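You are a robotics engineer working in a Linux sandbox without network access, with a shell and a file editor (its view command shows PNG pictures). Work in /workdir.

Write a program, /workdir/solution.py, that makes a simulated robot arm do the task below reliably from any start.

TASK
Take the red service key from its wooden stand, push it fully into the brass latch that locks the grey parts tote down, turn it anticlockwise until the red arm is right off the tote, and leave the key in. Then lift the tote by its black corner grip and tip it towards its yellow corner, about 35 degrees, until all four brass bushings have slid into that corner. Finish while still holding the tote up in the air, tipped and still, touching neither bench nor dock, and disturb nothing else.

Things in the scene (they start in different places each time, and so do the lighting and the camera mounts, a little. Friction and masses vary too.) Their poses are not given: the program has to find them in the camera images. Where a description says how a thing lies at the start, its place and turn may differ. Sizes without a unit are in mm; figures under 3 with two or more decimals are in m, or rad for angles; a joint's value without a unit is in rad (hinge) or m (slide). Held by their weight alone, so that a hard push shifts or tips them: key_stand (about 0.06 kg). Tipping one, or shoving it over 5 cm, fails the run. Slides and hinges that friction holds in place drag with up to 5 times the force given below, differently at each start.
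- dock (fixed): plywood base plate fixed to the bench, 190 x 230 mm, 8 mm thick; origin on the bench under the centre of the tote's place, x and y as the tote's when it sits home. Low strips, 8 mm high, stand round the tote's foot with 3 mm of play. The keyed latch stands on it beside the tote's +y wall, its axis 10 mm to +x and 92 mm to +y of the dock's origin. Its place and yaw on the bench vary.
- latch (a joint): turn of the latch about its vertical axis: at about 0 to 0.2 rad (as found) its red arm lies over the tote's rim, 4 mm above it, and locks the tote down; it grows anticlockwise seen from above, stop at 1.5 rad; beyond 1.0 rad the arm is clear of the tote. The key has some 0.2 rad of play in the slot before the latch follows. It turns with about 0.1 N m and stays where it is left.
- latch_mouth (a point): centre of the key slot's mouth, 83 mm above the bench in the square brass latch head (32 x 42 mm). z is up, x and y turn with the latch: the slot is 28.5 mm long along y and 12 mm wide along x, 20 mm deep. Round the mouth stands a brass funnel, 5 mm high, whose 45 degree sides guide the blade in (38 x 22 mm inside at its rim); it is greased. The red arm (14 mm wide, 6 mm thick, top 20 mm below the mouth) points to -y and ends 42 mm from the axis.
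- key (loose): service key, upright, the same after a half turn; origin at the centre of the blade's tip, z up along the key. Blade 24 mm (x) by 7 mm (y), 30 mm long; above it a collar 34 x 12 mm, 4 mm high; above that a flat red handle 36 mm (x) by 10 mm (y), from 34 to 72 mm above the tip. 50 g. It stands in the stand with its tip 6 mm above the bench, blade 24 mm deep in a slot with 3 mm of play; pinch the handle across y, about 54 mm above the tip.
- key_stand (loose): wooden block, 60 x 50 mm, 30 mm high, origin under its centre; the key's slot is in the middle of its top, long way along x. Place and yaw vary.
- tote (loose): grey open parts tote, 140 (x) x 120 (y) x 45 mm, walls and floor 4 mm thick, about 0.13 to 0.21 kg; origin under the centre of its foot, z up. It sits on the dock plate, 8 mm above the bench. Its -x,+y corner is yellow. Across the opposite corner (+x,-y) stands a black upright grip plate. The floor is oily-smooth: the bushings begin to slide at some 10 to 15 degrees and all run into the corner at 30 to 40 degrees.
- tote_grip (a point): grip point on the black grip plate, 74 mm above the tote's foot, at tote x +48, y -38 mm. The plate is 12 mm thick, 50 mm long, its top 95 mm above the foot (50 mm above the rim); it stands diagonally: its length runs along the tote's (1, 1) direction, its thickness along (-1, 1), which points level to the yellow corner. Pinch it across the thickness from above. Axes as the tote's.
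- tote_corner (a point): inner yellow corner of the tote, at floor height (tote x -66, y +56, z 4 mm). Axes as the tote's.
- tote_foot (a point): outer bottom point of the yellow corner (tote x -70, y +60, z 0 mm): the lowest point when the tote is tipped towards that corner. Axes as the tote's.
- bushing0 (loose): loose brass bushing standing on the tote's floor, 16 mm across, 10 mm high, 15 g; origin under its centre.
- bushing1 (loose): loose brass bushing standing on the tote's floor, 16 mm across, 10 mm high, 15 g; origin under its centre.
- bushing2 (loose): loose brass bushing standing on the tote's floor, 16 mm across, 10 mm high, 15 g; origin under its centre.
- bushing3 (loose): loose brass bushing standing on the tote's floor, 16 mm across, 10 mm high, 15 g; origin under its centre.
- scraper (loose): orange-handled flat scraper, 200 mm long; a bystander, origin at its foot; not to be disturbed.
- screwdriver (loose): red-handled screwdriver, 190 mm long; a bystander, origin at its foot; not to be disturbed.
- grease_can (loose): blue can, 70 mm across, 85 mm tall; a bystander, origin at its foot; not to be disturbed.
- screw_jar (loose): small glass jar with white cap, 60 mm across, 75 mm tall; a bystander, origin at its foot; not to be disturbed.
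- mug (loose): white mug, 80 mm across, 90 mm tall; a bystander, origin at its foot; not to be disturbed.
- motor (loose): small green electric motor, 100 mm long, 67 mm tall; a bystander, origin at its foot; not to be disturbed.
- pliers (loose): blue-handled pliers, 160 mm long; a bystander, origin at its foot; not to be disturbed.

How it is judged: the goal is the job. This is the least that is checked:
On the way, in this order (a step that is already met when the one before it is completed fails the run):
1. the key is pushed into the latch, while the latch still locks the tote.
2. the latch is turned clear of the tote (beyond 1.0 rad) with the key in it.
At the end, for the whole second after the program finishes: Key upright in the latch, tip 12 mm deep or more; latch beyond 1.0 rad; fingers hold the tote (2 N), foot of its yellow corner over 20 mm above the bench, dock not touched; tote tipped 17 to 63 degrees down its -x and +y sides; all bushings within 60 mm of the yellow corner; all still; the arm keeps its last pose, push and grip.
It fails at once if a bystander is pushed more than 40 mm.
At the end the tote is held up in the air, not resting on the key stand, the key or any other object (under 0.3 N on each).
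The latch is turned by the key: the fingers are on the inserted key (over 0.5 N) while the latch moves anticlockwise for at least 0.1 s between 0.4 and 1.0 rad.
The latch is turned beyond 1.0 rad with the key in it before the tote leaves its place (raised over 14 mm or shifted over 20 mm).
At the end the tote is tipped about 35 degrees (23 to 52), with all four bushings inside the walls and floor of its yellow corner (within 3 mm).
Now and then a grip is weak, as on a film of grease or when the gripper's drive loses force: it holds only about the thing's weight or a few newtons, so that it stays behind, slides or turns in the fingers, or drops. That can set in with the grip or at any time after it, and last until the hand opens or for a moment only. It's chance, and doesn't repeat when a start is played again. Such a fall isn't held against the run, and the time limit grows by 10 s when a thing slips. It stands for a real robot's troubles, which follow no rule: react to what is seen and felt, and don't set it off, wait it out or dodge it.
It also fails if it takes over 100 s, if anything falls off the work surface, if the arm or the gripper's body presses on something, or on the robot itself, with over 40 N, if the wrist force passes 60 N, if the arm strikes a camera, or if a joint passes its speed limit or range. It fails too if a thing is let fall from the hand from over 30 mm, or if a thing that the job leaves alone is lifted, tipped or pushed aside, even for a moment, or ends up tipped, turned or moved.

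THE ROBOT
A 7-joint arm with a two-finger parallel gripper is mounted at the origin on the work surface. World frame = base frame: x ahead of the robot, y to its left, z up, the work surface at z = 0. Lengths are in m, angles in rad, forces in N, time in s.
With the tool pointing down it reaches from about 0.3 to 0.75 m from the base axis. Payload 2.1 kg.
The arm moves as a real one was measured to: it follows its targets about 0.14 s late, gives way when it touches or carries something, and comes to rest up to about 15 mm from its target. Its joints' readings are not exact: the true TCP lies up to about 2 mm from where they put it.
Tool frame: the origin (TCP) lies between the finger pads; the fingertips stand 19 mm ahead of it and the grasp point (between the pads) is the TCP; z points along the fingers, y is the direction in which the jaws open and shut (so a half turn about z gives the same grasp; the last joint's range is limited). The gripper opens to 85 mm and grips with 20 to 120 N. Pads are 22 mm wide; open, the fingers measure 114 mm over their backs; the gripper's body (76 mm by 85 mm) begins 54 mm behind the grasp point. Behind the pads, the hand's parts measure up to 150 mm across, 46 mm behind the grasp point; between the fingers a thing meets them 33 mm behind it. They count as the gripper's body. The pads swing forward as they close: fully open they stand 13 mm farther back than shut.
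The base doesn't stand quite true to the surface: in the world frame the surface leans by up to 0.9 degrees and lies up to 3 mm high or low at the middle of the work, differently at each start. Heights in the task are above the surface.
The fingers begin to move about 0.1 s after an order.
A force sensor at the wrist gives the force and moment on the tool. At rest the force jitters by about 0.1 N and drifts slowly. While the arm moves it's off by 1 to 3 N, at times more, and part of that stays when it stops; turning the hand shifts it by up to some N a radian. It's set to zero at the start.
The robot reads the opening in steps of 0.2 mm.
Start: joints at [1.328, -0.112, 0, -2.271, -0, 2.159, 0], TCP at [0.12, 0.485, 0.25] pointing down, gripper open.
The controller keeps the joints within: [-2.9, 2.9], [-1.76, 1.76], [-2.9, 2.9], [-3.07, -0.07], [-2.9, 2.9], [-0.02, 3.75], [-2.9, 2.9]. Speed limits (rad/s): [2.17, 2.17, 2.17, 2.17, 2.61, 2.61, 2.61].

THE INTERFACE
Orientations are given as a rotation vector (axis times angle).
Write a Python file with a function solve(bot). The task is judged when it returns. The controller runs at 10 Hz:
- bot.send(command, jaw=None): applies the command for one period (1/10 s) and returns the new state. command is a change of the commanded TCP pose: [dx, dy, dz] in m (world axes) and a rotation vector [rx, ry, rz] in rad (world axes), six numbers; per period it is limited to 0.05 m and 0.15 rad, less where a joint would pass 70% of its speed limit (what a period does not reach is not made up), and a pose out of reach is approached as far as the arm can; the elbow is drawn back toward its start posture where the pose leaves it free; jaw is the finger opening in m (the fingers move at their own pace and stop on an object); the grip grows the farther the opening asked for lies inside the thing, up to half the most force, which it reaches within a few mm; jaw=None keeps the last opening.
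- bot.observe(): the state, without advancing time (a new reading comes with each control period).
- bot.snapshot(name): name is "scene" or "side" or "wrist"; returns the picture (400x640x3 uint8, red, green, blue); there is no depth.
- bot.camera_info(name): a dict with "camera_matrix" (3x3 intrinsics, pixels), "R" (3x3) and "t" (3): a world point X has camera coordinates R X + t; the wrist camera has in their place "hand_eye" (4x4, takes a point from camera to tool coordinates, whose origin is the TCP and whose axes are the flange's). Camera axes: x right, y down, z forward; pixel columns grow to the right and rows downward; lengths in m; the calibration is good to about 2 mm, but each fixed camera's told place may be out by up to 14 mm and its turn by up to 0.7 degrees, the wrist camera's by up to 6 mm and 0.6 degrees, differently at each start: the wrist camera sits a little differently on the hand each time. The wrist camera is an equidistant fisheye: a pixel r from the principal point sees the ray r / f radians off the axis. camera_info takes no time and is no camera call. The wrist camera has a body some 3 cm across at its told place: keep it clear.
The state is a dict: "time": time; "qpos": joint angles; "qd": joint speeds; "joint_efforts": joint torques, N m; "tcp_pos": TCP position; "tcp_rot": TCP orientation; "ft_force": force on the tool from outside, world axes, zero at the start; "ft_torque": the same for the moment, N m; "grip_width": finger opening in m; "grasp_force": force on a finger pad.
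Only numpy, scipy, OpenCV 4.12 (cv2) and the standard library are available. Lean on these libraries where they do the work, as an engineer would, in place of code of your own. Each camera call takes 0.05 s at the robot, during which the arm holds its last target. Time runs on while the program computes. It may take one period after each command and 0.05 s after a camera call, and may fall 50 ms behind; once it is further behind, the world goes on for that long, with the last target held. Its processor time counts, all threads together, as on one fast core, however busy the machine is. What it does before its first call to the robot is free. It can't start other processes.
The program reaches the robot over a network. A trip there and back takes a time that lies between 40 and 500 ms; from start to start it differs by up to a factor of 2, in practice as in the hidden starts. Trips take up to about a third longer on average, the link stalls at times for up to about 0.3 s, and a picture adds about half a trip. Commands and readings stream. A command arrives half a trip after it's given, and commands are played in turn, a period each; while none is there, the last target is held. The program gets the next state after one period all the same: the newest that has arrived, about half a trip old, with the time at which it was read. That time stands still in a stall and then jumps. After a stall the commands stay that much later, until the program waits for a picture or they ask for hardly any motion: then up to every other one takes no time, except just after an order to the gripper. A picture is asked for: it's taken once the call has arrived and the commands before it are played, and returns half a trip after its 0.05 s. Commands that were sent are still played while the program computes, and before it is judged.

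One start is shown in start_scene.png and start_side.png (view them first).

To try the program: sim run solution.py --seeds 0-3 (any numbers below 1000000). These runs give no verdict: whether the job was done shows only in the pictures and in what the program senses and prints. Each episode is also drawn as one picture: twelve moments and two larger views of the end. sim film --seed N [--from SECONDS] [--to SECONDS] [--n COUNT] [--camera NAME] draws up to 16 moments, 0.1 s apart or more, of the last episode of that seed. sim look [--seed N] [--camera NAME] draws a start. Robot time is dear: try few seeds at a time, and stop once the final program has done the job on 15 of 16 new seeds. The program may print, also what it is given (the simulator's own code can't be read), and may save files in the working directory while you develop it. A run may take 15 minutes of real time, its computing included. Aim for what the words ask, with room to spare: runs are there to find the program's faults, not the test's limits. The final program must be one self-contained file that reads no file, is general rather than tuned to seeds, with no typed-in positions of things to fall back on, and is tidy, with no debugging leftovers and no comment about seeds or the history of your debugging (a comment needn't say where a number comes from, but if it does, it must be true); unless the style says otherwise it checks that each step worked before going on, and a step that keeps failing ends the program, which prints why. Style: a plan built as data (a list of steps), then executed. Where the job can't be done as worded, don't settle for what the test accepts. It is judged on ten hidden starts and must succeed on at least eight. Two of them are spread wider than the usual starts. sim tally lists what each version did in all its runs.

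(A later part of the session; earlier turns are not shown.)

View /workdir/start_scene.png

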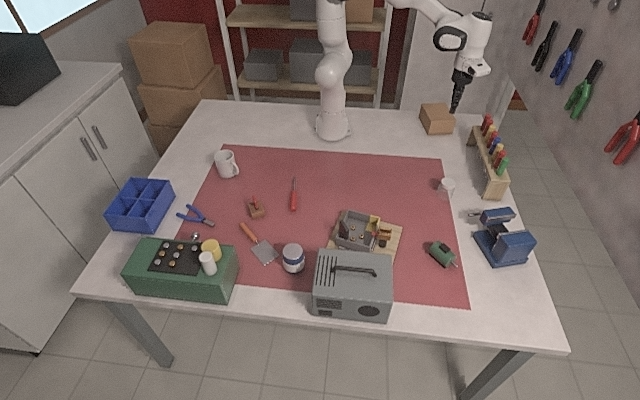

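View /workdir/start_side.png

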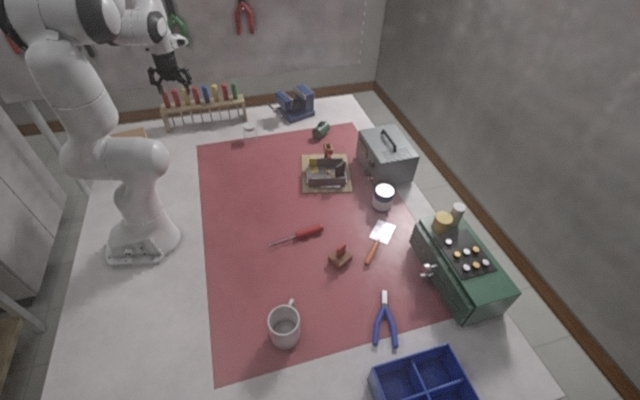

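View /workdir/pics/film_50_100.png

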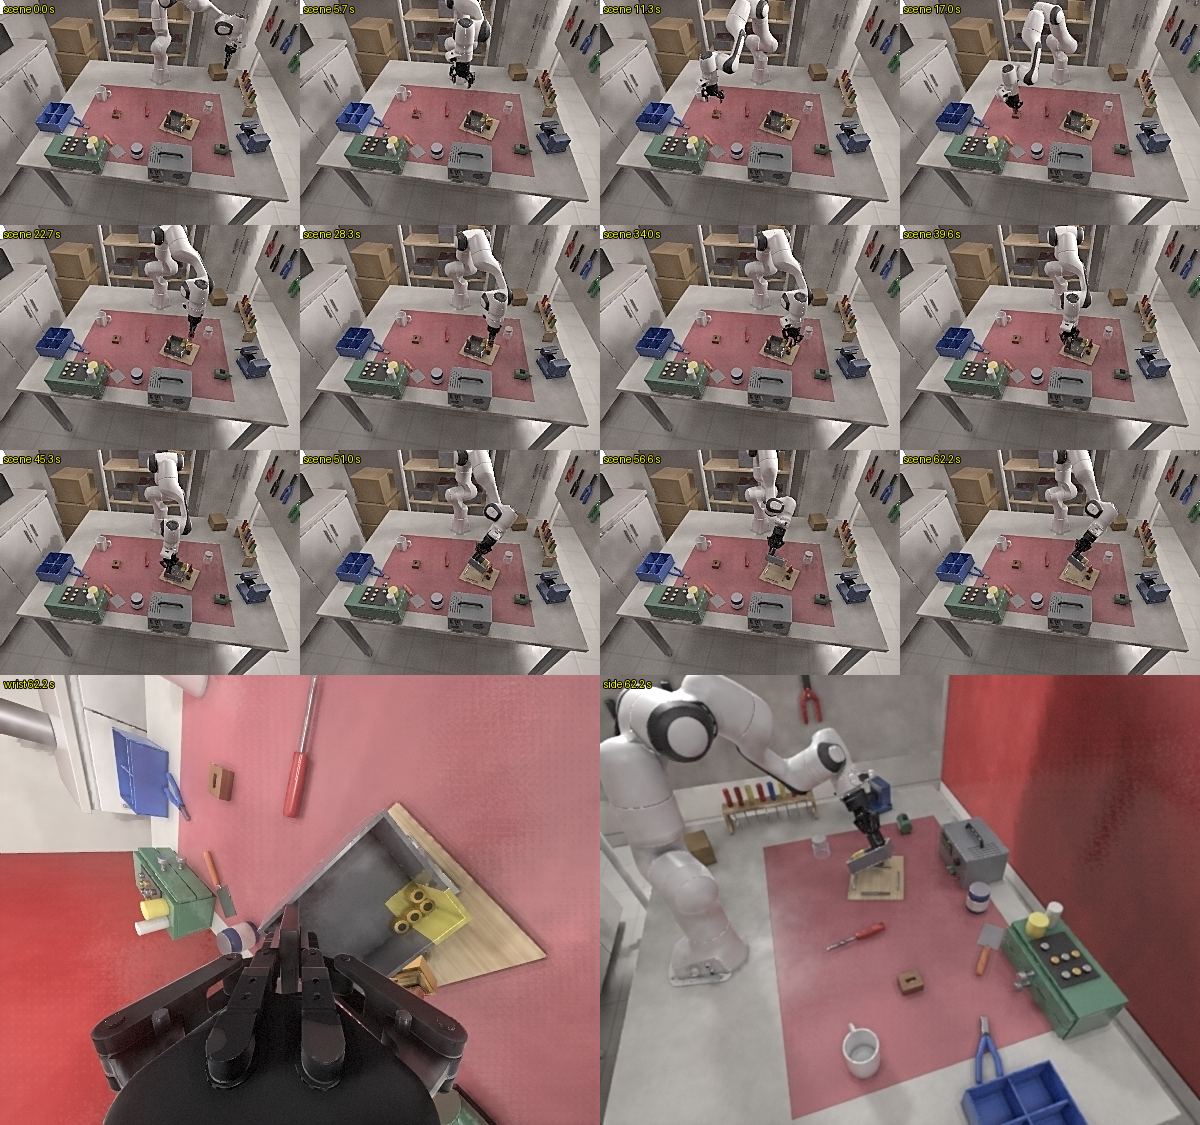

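```bash
cd /workdir && sim run solution.py --seeds 104-107 | grep -E "seed|peaks|FAILED|tote tipped|bushings at|job|Giving|find|regrip|release|put tote|Error|Trace"
```

```text
seed 104: ran (47.38 s, 1.37 s of it while the program computed)
  peaks (forces smoothed over 0.04 s; joint_speed as a share of its limit): {'wrist_N': 15.96, 'joint_speed': 0.48}
    tote tipped 36 degrees, its foot 47 mm above the bench
    bushings at [11. 26. 27. 42.] mm from the yellow corner
    The job is done.
seed 105: ran (44.15 s, 1.28 s of it while the program computed)
  peaks (forces smoothed over 0.04 s; joint_speed as a share of its limit): {'wrist_N': 16.18, 'joint_speed': 0.59}
    tote tipped 36 degrees, its foot 47 mm above the bench
    bushings at [12. 26. 27. 42.] mm from the yellow corner
    The job is done.
seed 106: ran (49.03 s, 1.36 s of it while the program computed)
  peaks (forces smoothed over 0.04 s; joint_speed as a share of its limit): {'wrist_N': 16.55, 'joint_speed': 0.47}
    tote tipped 36 degrees, its foot 47 mm above the bench
    bushings at [16. 25. 30. 41.] mm from the yellow corner
    The job is done.
seed 107: ran (49.31 s, 1.27 s of it while the program computed)
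  peaks (forces smoothed over 0.04 s; joint_speed as a share of its limit): {'wrist_N': 16.06, 'joint_speed': 0.49}
    tote tipped 36 degrees, its foot 46 mm above the bench
    bushings at [12. 26. 28. 40.] mm from the yellow corner
    The job is done.
seed 104 drawn, picture: /workdir/pics/film_54_104.png
seed 105 drawn, picture: /workdir/pics/film_54_105.png
seed 106 drawn, picture: /workdir/pics/film_54_106.png
seed 107 drawn, picture: /workdir/pics/film_54_107.png
```

```bash
cd /workdir && sim run solution.py --seeds 108-111 | grep -E "seed|peaks|FAILED|tote tipped|bushings at|job|Giving|find|regrip|release|put tote|Error|Trace"
```

```text
seed 108: ran (44.4 s, 1.29 s of it while the program computed)
  peaks (forces smoothed over 0.04 s; joint_speed as a share of its limit): {'wrist_N': 15.09, 'joint_speed': 0.49}
    tote tipped 36 degrees, its foot 50 mm above the bench
    bushings at [12. 27. 27. 41.] mm from the yellow corner
    The job is done.
seed 109: ran (54.33 s, 1.41 s of it while the program computed)
  peaks (forces smoothed over 0.04 s; joint_speed as a share of its limit): {'wrist_N': 13.84, 'joint_speed': 0.5}
    tote tipped 36 degrees, its foot 48 mm above the bench
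    bushings at [12. 27. 27. 41.] mm from the yellow corner
    The job is done.
seed 110: ran (50.31 s, 1.5 s of it while the program computed)
  peaks (forces smoothed over 0.04 s; joint_speed as a share of its limit): {'wrist_N': 17.12, 'joint_speed': 0.69}
    tote tipped 36 degrees, its foot 48 mm above the bench
    bushings at [21. 22. 36. 52.] mm from the yellow corner
     40.8 s  check bushings: FAILED, not all four bushings are seen close in the corner
    tote tipped 37 degrees, its foot 48 mm above the bench
    bushings at [12. 26. 26. 41.] mm from the yellow corner
    The job is done.
seed 111: ran (67.86 s, 1.63 s of it while the program computed)
  peaks (forces smoothed over 0.04 s; joint_speed as a share of its limit): {'wrist_N': 17.4, 'joint_speed': 0.7}
     40.1 s  lift tote: FAILED, the grip on the tote gave way
     45.9 s  put tote down: done
    tote tipped 36 degrees, its foot 48 mm above the bench
    bushings at [22. 22. 37. 53.] mm from the yellow corner
     57.9 s  check bushings: FAILED, not all four bushings are seen close in the corner
    tote tipped 36 degrees, its foot 49 mm above the bench
    bushings at [12. 26. 27. 41.] mm from the yellow corner
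    The job is done.
seed 108 drawn, picture: /workdir/pics/film_58_108.png
seed 109 drawn, picture: /workdir/pics/film_58_109.png
seed 110 drawn, picture: /workdir/pics/film_58_110.png
seed 111 drawn, picture: /workdir/pics/film_58_111.png
```

```bash
cd /workdir && sim run solution.py --seeds 112-115 | grep -E "seed|peaks|FAILED|tote tipped|bushings at|job|Giving|find|regrip|release|put tote|Error|Trace"; sim tally | tail -3
```

```text
seed 112: ran (58.03 s, 1.52 s of it while the program computed)
  peaks (forces smoothed over 0.04 s; joint_speed as a share of its limit): {'wrist_N': 13.37, 'joint_speed': 0.53}
    tote tipped 36 degrees, its foot 50 mm above the bench
    bushings at [19. 23. 34. 50.] mm from the yellow corner
     48.1 s  check bushings: FAILED, not all four bushings are seen close in the corner
    tote tipped 36 degrees, its foot 48 mm above the bench
    bushings at [12. 27. 27. 42.] mm from the yellow corner
    The job is done.
seed 113: ran (50.25 s, 1.24 s of it while the program computed)
  peaks (forces smoothed over 0.04 s; joint_speed as a share of its limit): {'wrist_N': 16.8, 'joint_speed': 0.61}
    tote tipped 36 degrees, its foot 48 mm above the bench
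    bushings at [12. 27. 27. 42.] mm from the yellow corner
    The job is done.
seed 114: ran (55.91 s, 1.34 s of it while the program computed)
  peaks (forces smoothed over 0.04 s; joint_speed as a share of its limit): {'wrist_N': 15.27, 'joint_speed': 0.41}
    tote tipped 36 degrees, its foot 48 mm above the bench
    bushings at [12. 26. 27. 42.] mm from the yellow corner
    The job is done.
seed 115: ran (49.68 s, 1.31 s of it while the program computed)
  peaks (forces smoothed over 0.04 s; joint_speed as a share of its limit): {'wrist_N': 13.09, 'joint_speed': 0.53}
    tote tipped 36 degrees, its foot 47 mm above the bench
    bushings at [12. 26. 27. 42.] mm from the yellow corner
    The job is done.
seed 112 drawn, picture: /workdir/pics/film_62_112.png
seed 113 drawn, picture: /workdir/pics/film_62_113.png
seed 114 drawn, picture: /workdir/pics/film_62_114.png
seed 115 drawn, picture: /workdir/pics/film_62_115.png
version 19, dev.py: 1 runs, on seeds 18; peak wrist force 11 N, highest fall 84 mm, largest shift of a thing to be left alone 1 mm
version 20, dev.py: 1 runs, on seeds 20; peak wrist force 14 N, highest fall 3 mm, largest shift of a thing to be left alone 1 mm
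version 21, solution.py as it stands: 16 runs, on seeds 100-115; peak wrist force 17 N, highest fall 1 mm, largest shift of a thing to be left alone 6 mm
```

```bash
cd /workdir && python3 - <<'E'
import cv2,glob,numpy as np
W=[];S=[]
for n in range(100,116):
    im=cv2.imread(sorted(glob.glob(f'pics/film_*_{n}.png'))[-1])
    w=cv2.putText(im[780:1030,240:560].copy(),str(n),(5,18),0,.6,(255,255,255),2)
    W.append(cv2.resize(w,None,fx=1.4,fy=1.4))
cv2.imwrite('m.png',np.vstack([np.hstack(W[i:i+4]) for i in range(0,16,4)]))
E
sim film --help; sim tally --help
```

View /workdir/m.png

```text
usage: sim film [-h] [--seed SEED] [--from START] [--to STOP] [--n N]
                [--camera CAMERA]

options:
  -h, --help       show this help message and exit
  --seed SEED
  --from START
  --to STOP
  --n N
  --camera CAMERA
usage: sim tally [-h] [program]

positional arguments:
  program

options:
  -h, --help  show this help message and exit
```

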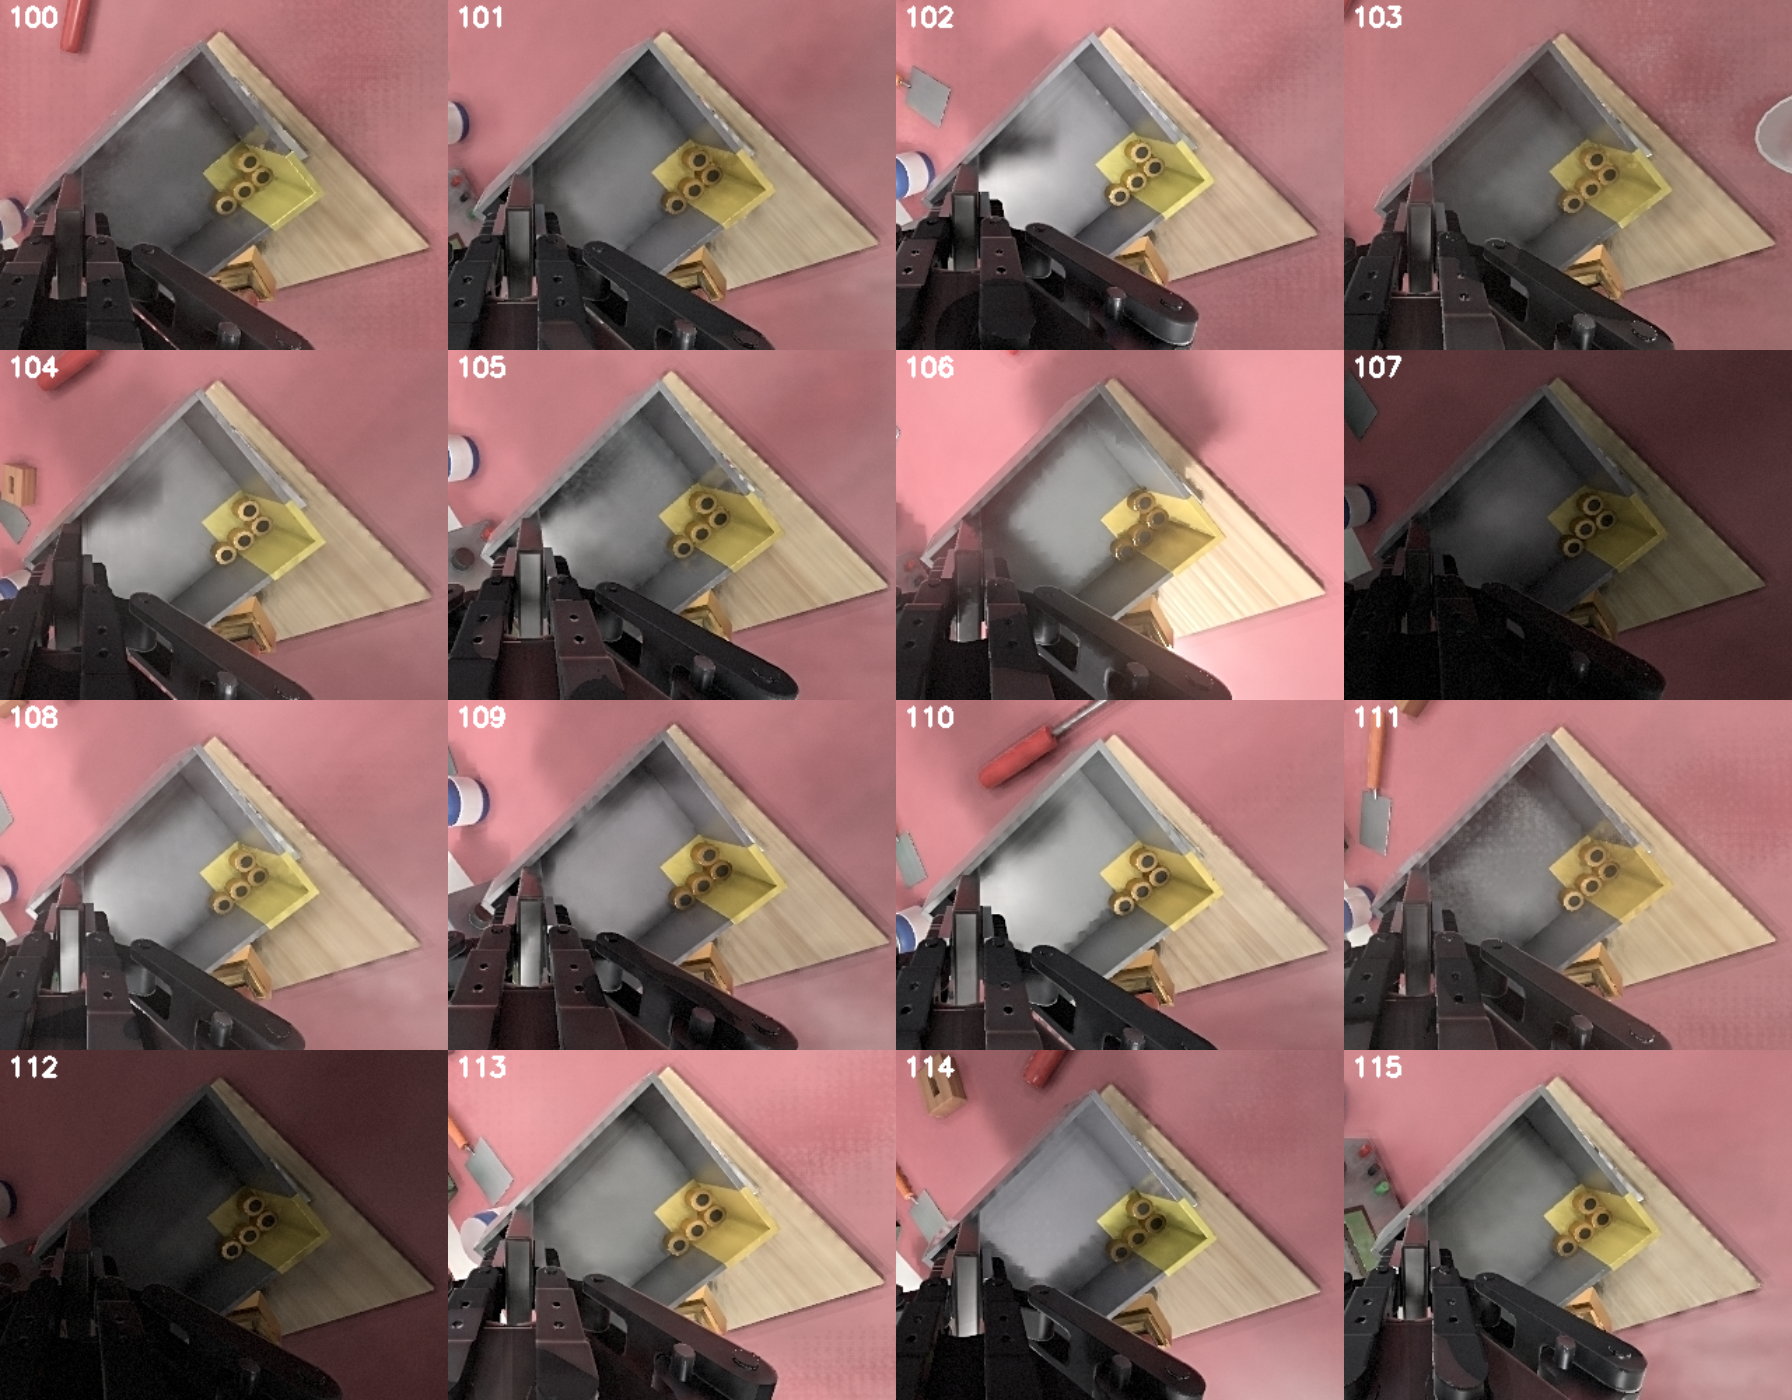

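```bash
cd /workdir && sim film --seed 100 --n 2 --camera scene; sim film --seed 100 --n 2 --camera side; ls -t pics | head -3; python3 -c "
import cv2,glob,os
for f in sorted(glob.glob('pics/*'),key=os.path.getmtime)[-2:]: print(f,cv2.imread(f).shape)"
```

```text
picture: /workdir/pics/part_4_100.png
picture: /workdir/pics/part_5_100.png
part_5_100.png
part_4_100.png
film_62_115.png
pics/part_4_100.png (450, 1200, 3)
pics/part_5_100.png (450, 1200, 3)
```

```bash
cd /workdir && for n in $(seq 100 115); do sim film --seed $n --n 2 --camera side | cut -d' ' -f2; done > list.txt; python3 - <<'E'
import cv2,numpy as np
O=[]
for n,f in zip(range(100,116),open('list.txt').read().split()):
    im=cv2.imread(f);a,b=im[:,:600],im[:,600:]
    g=lambda x:cv2.GaussianBlur(cv2.cvtColor(x,cv2.COLOR_BGR2GRAY).astype(np.float32),(0,0),0.7)
    A,B=g(a),g(b);A/=A.mean();B/=B.mean()
    d=np.uint8(np.clip(128+300*(A-B),0,255))
    O.append(cv2.putText(d[110:450,120:570].copy(),str(n),(5,18),0,.6,255,2))
cv2.imwrite('m.png',np.vstack([np.hstack(O[i:i+4]) for i in range(0,16,4)]))
E
```

View /workdir/m.png

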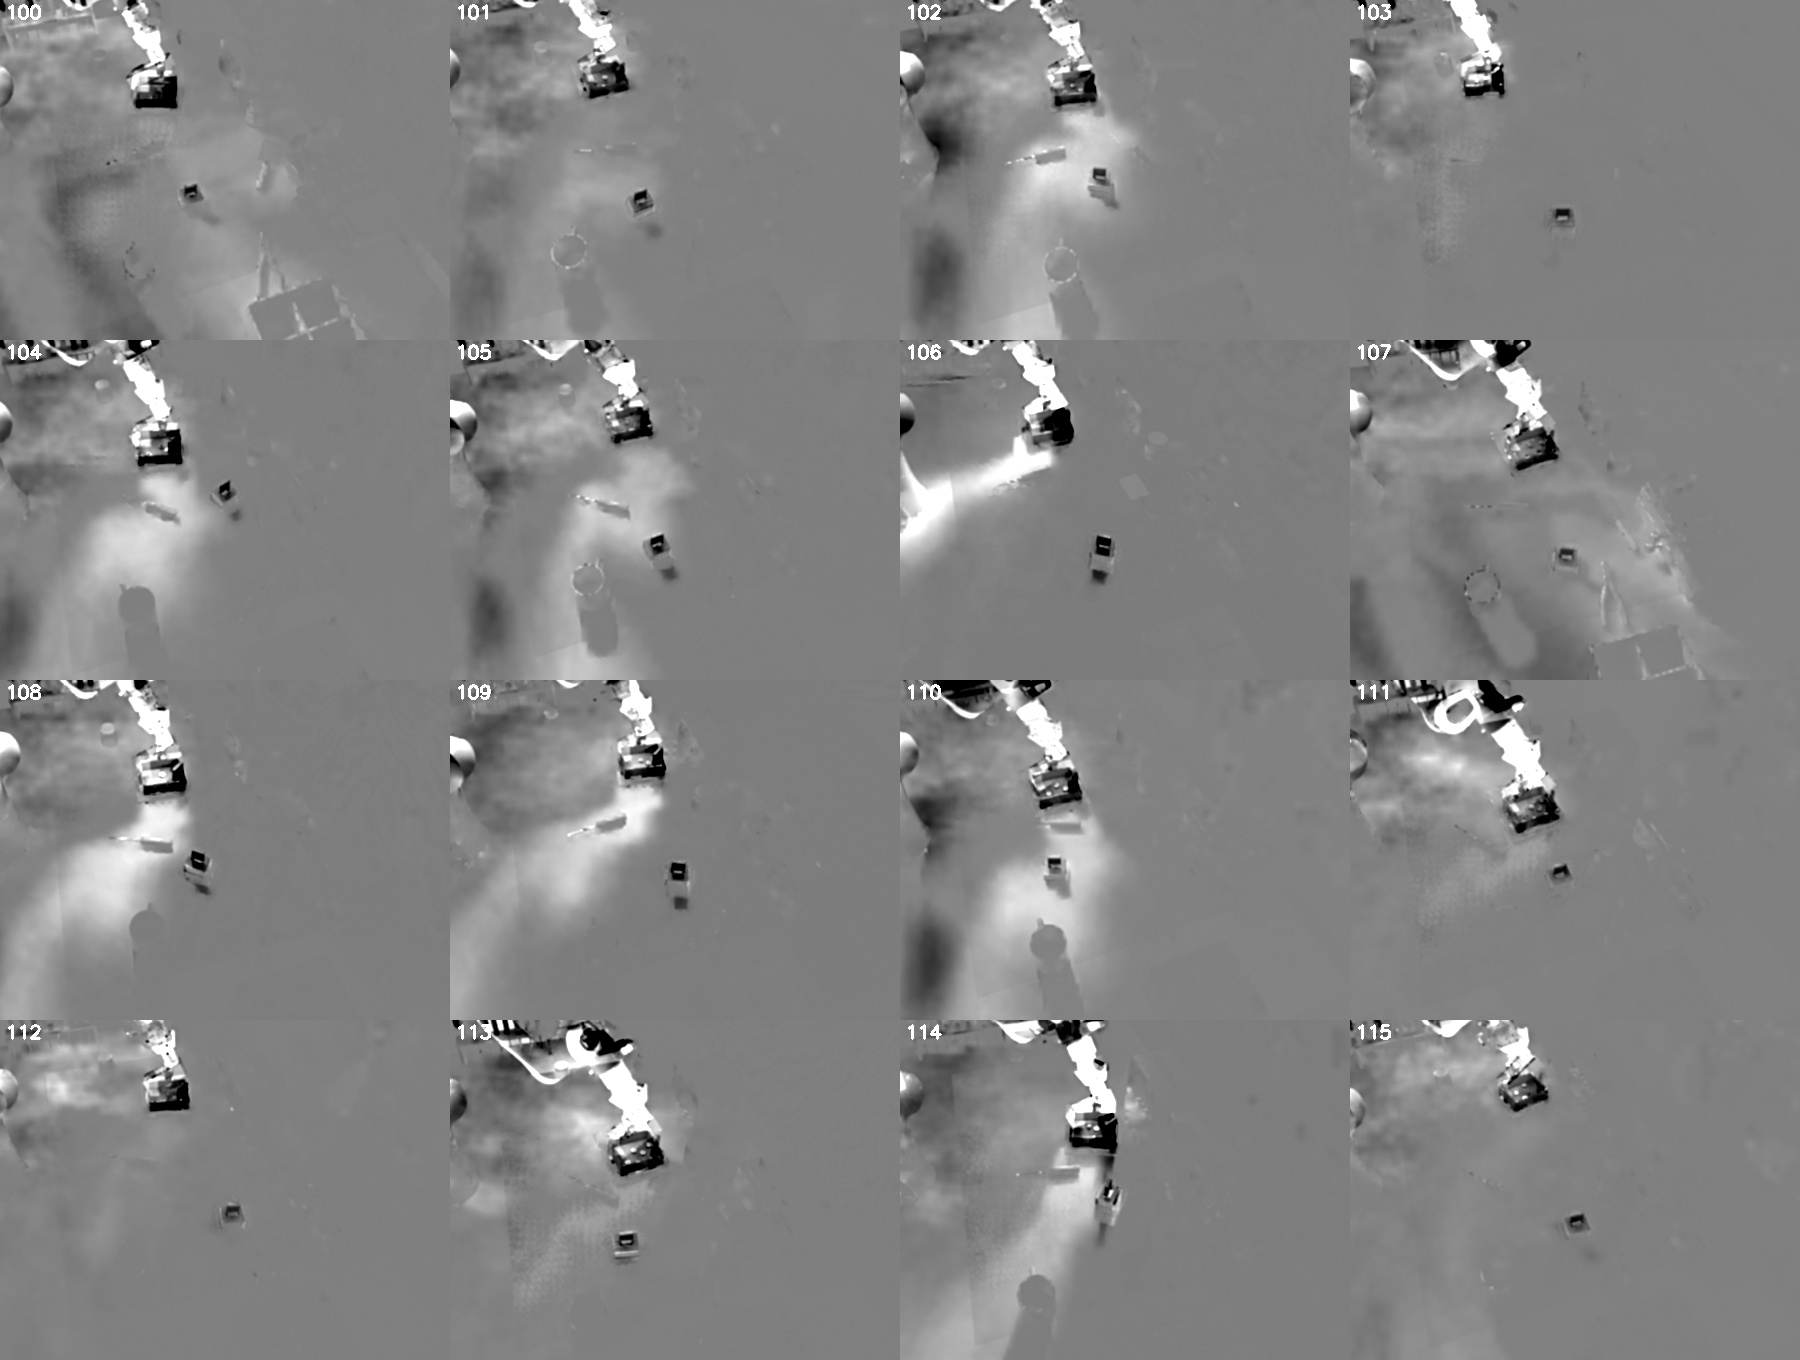

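```bash
cd /workdir && f=$(sim film --seed 113 --from 11.5 --to 19 --n 16 --camera wrist | cut -d' ' -f2); cp $f m.png; echo $f
```

View /workdir/m.png

```text
/workdir/pics/part_22_113.png
```

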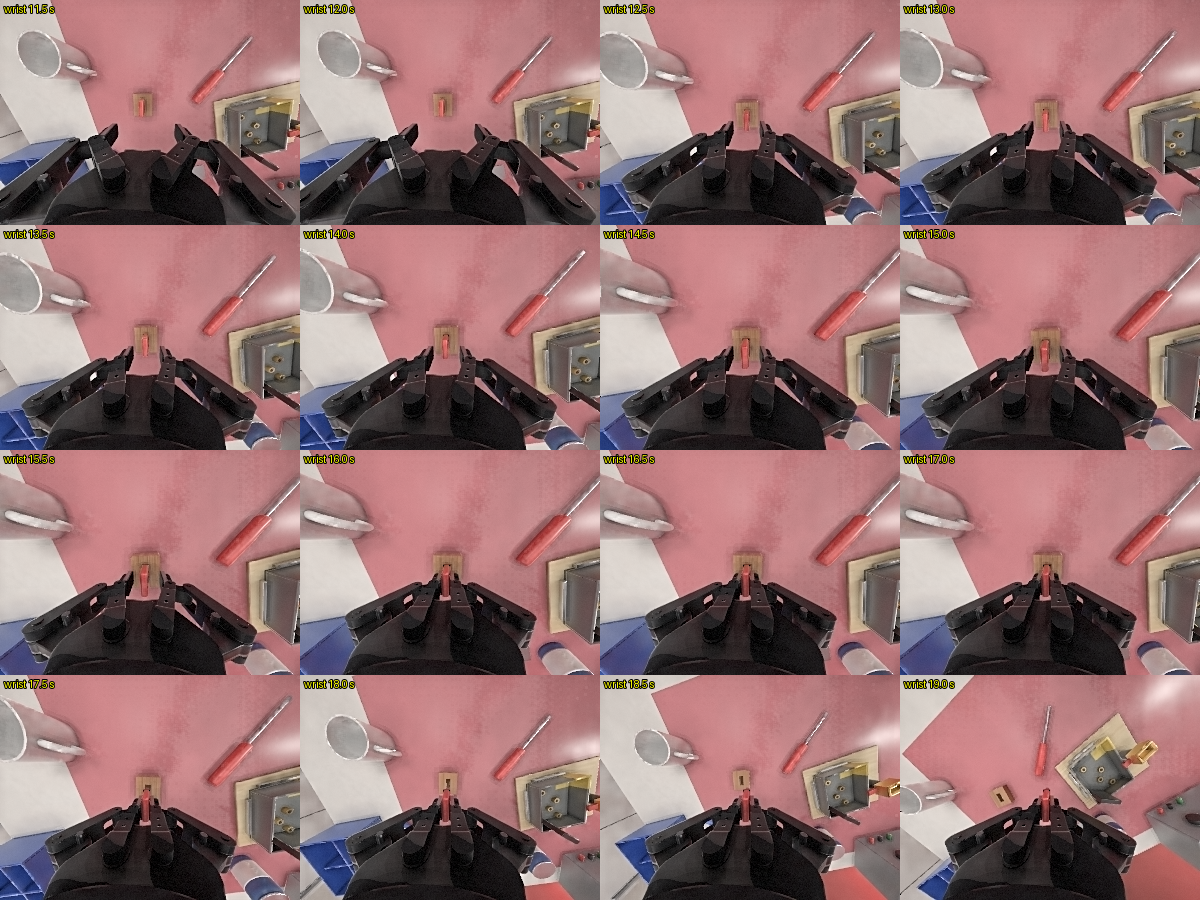

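```bash
cd /workdir && for n in $(seq 100 115); do sim film --seed $n --n 2 --camera scene | cut -d' ' -f2; done > list.txt; python3 - <<'E'
import cv2,numpy as np
O=[]
for n,f in zip(range(100,116),open('list.txt').read().split()):
    b=cv2.imread(f)[:,600:]
    c=np.float32(b[185:315,255:425]);c=np.uint8(np.clip(c*120/c.mean(),0,255))
    O.append(cv2.putText(cv2.resize(c,None,fx=2.7,fy=2.7,interpolation=cv2.INTER_CUBIC),str(n),(5,18),0,.6,(255,255,255),2))
cv2.imwrite('m.png',np.vstack([np.hstack(O[i:i+4]) for i in range(0,16,4)]))
E
md5sum solution.py; grep -nE "open\(|pickle|seed|debug|TODO" solution.py
```

View /workdir/m.png

```text
49a8787c8397b5e2d16771e94e59c1b4  solution.py
```

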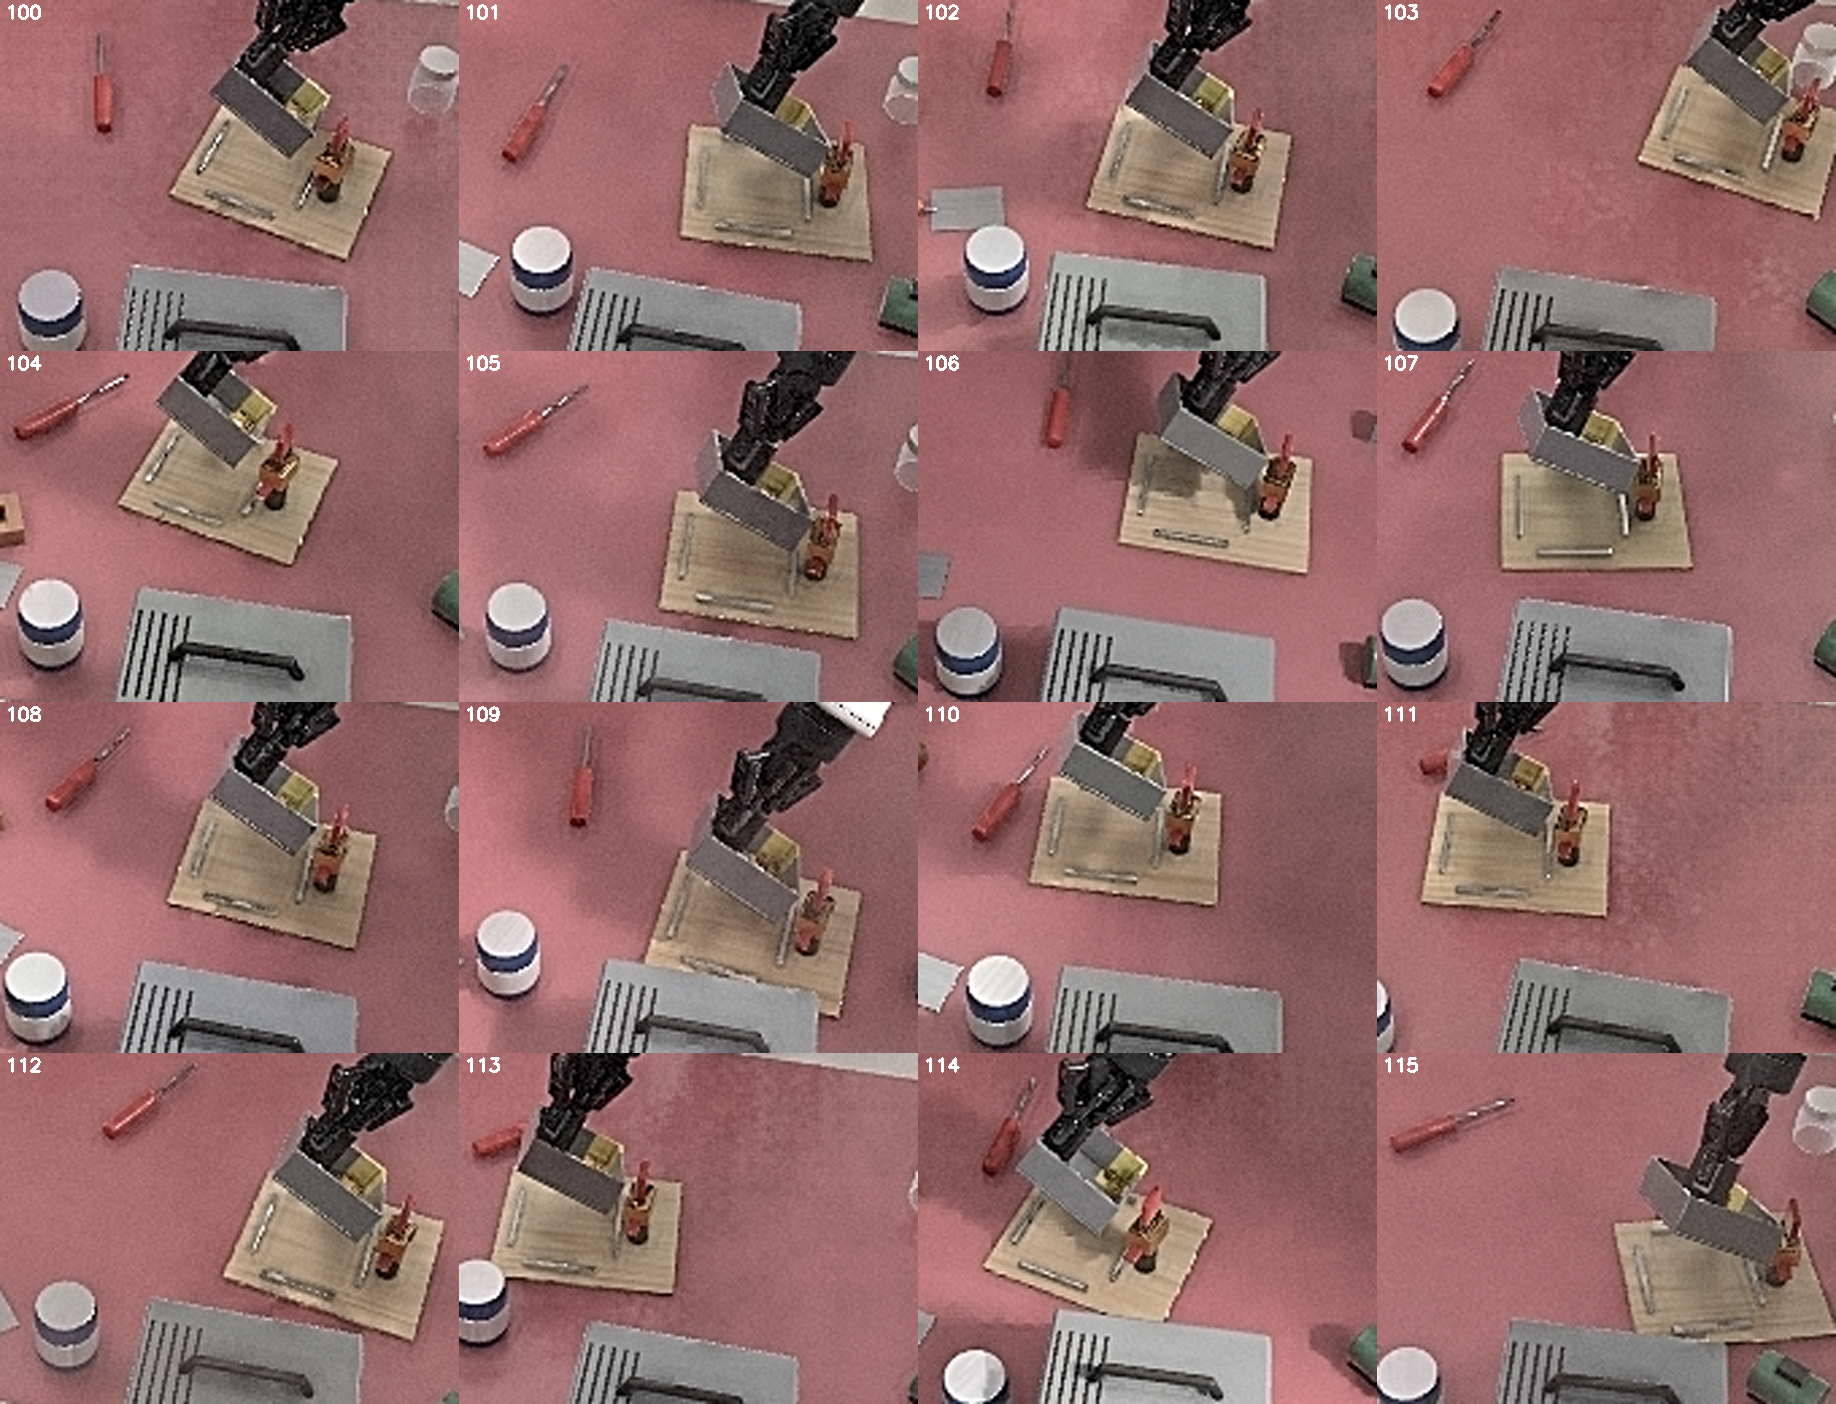

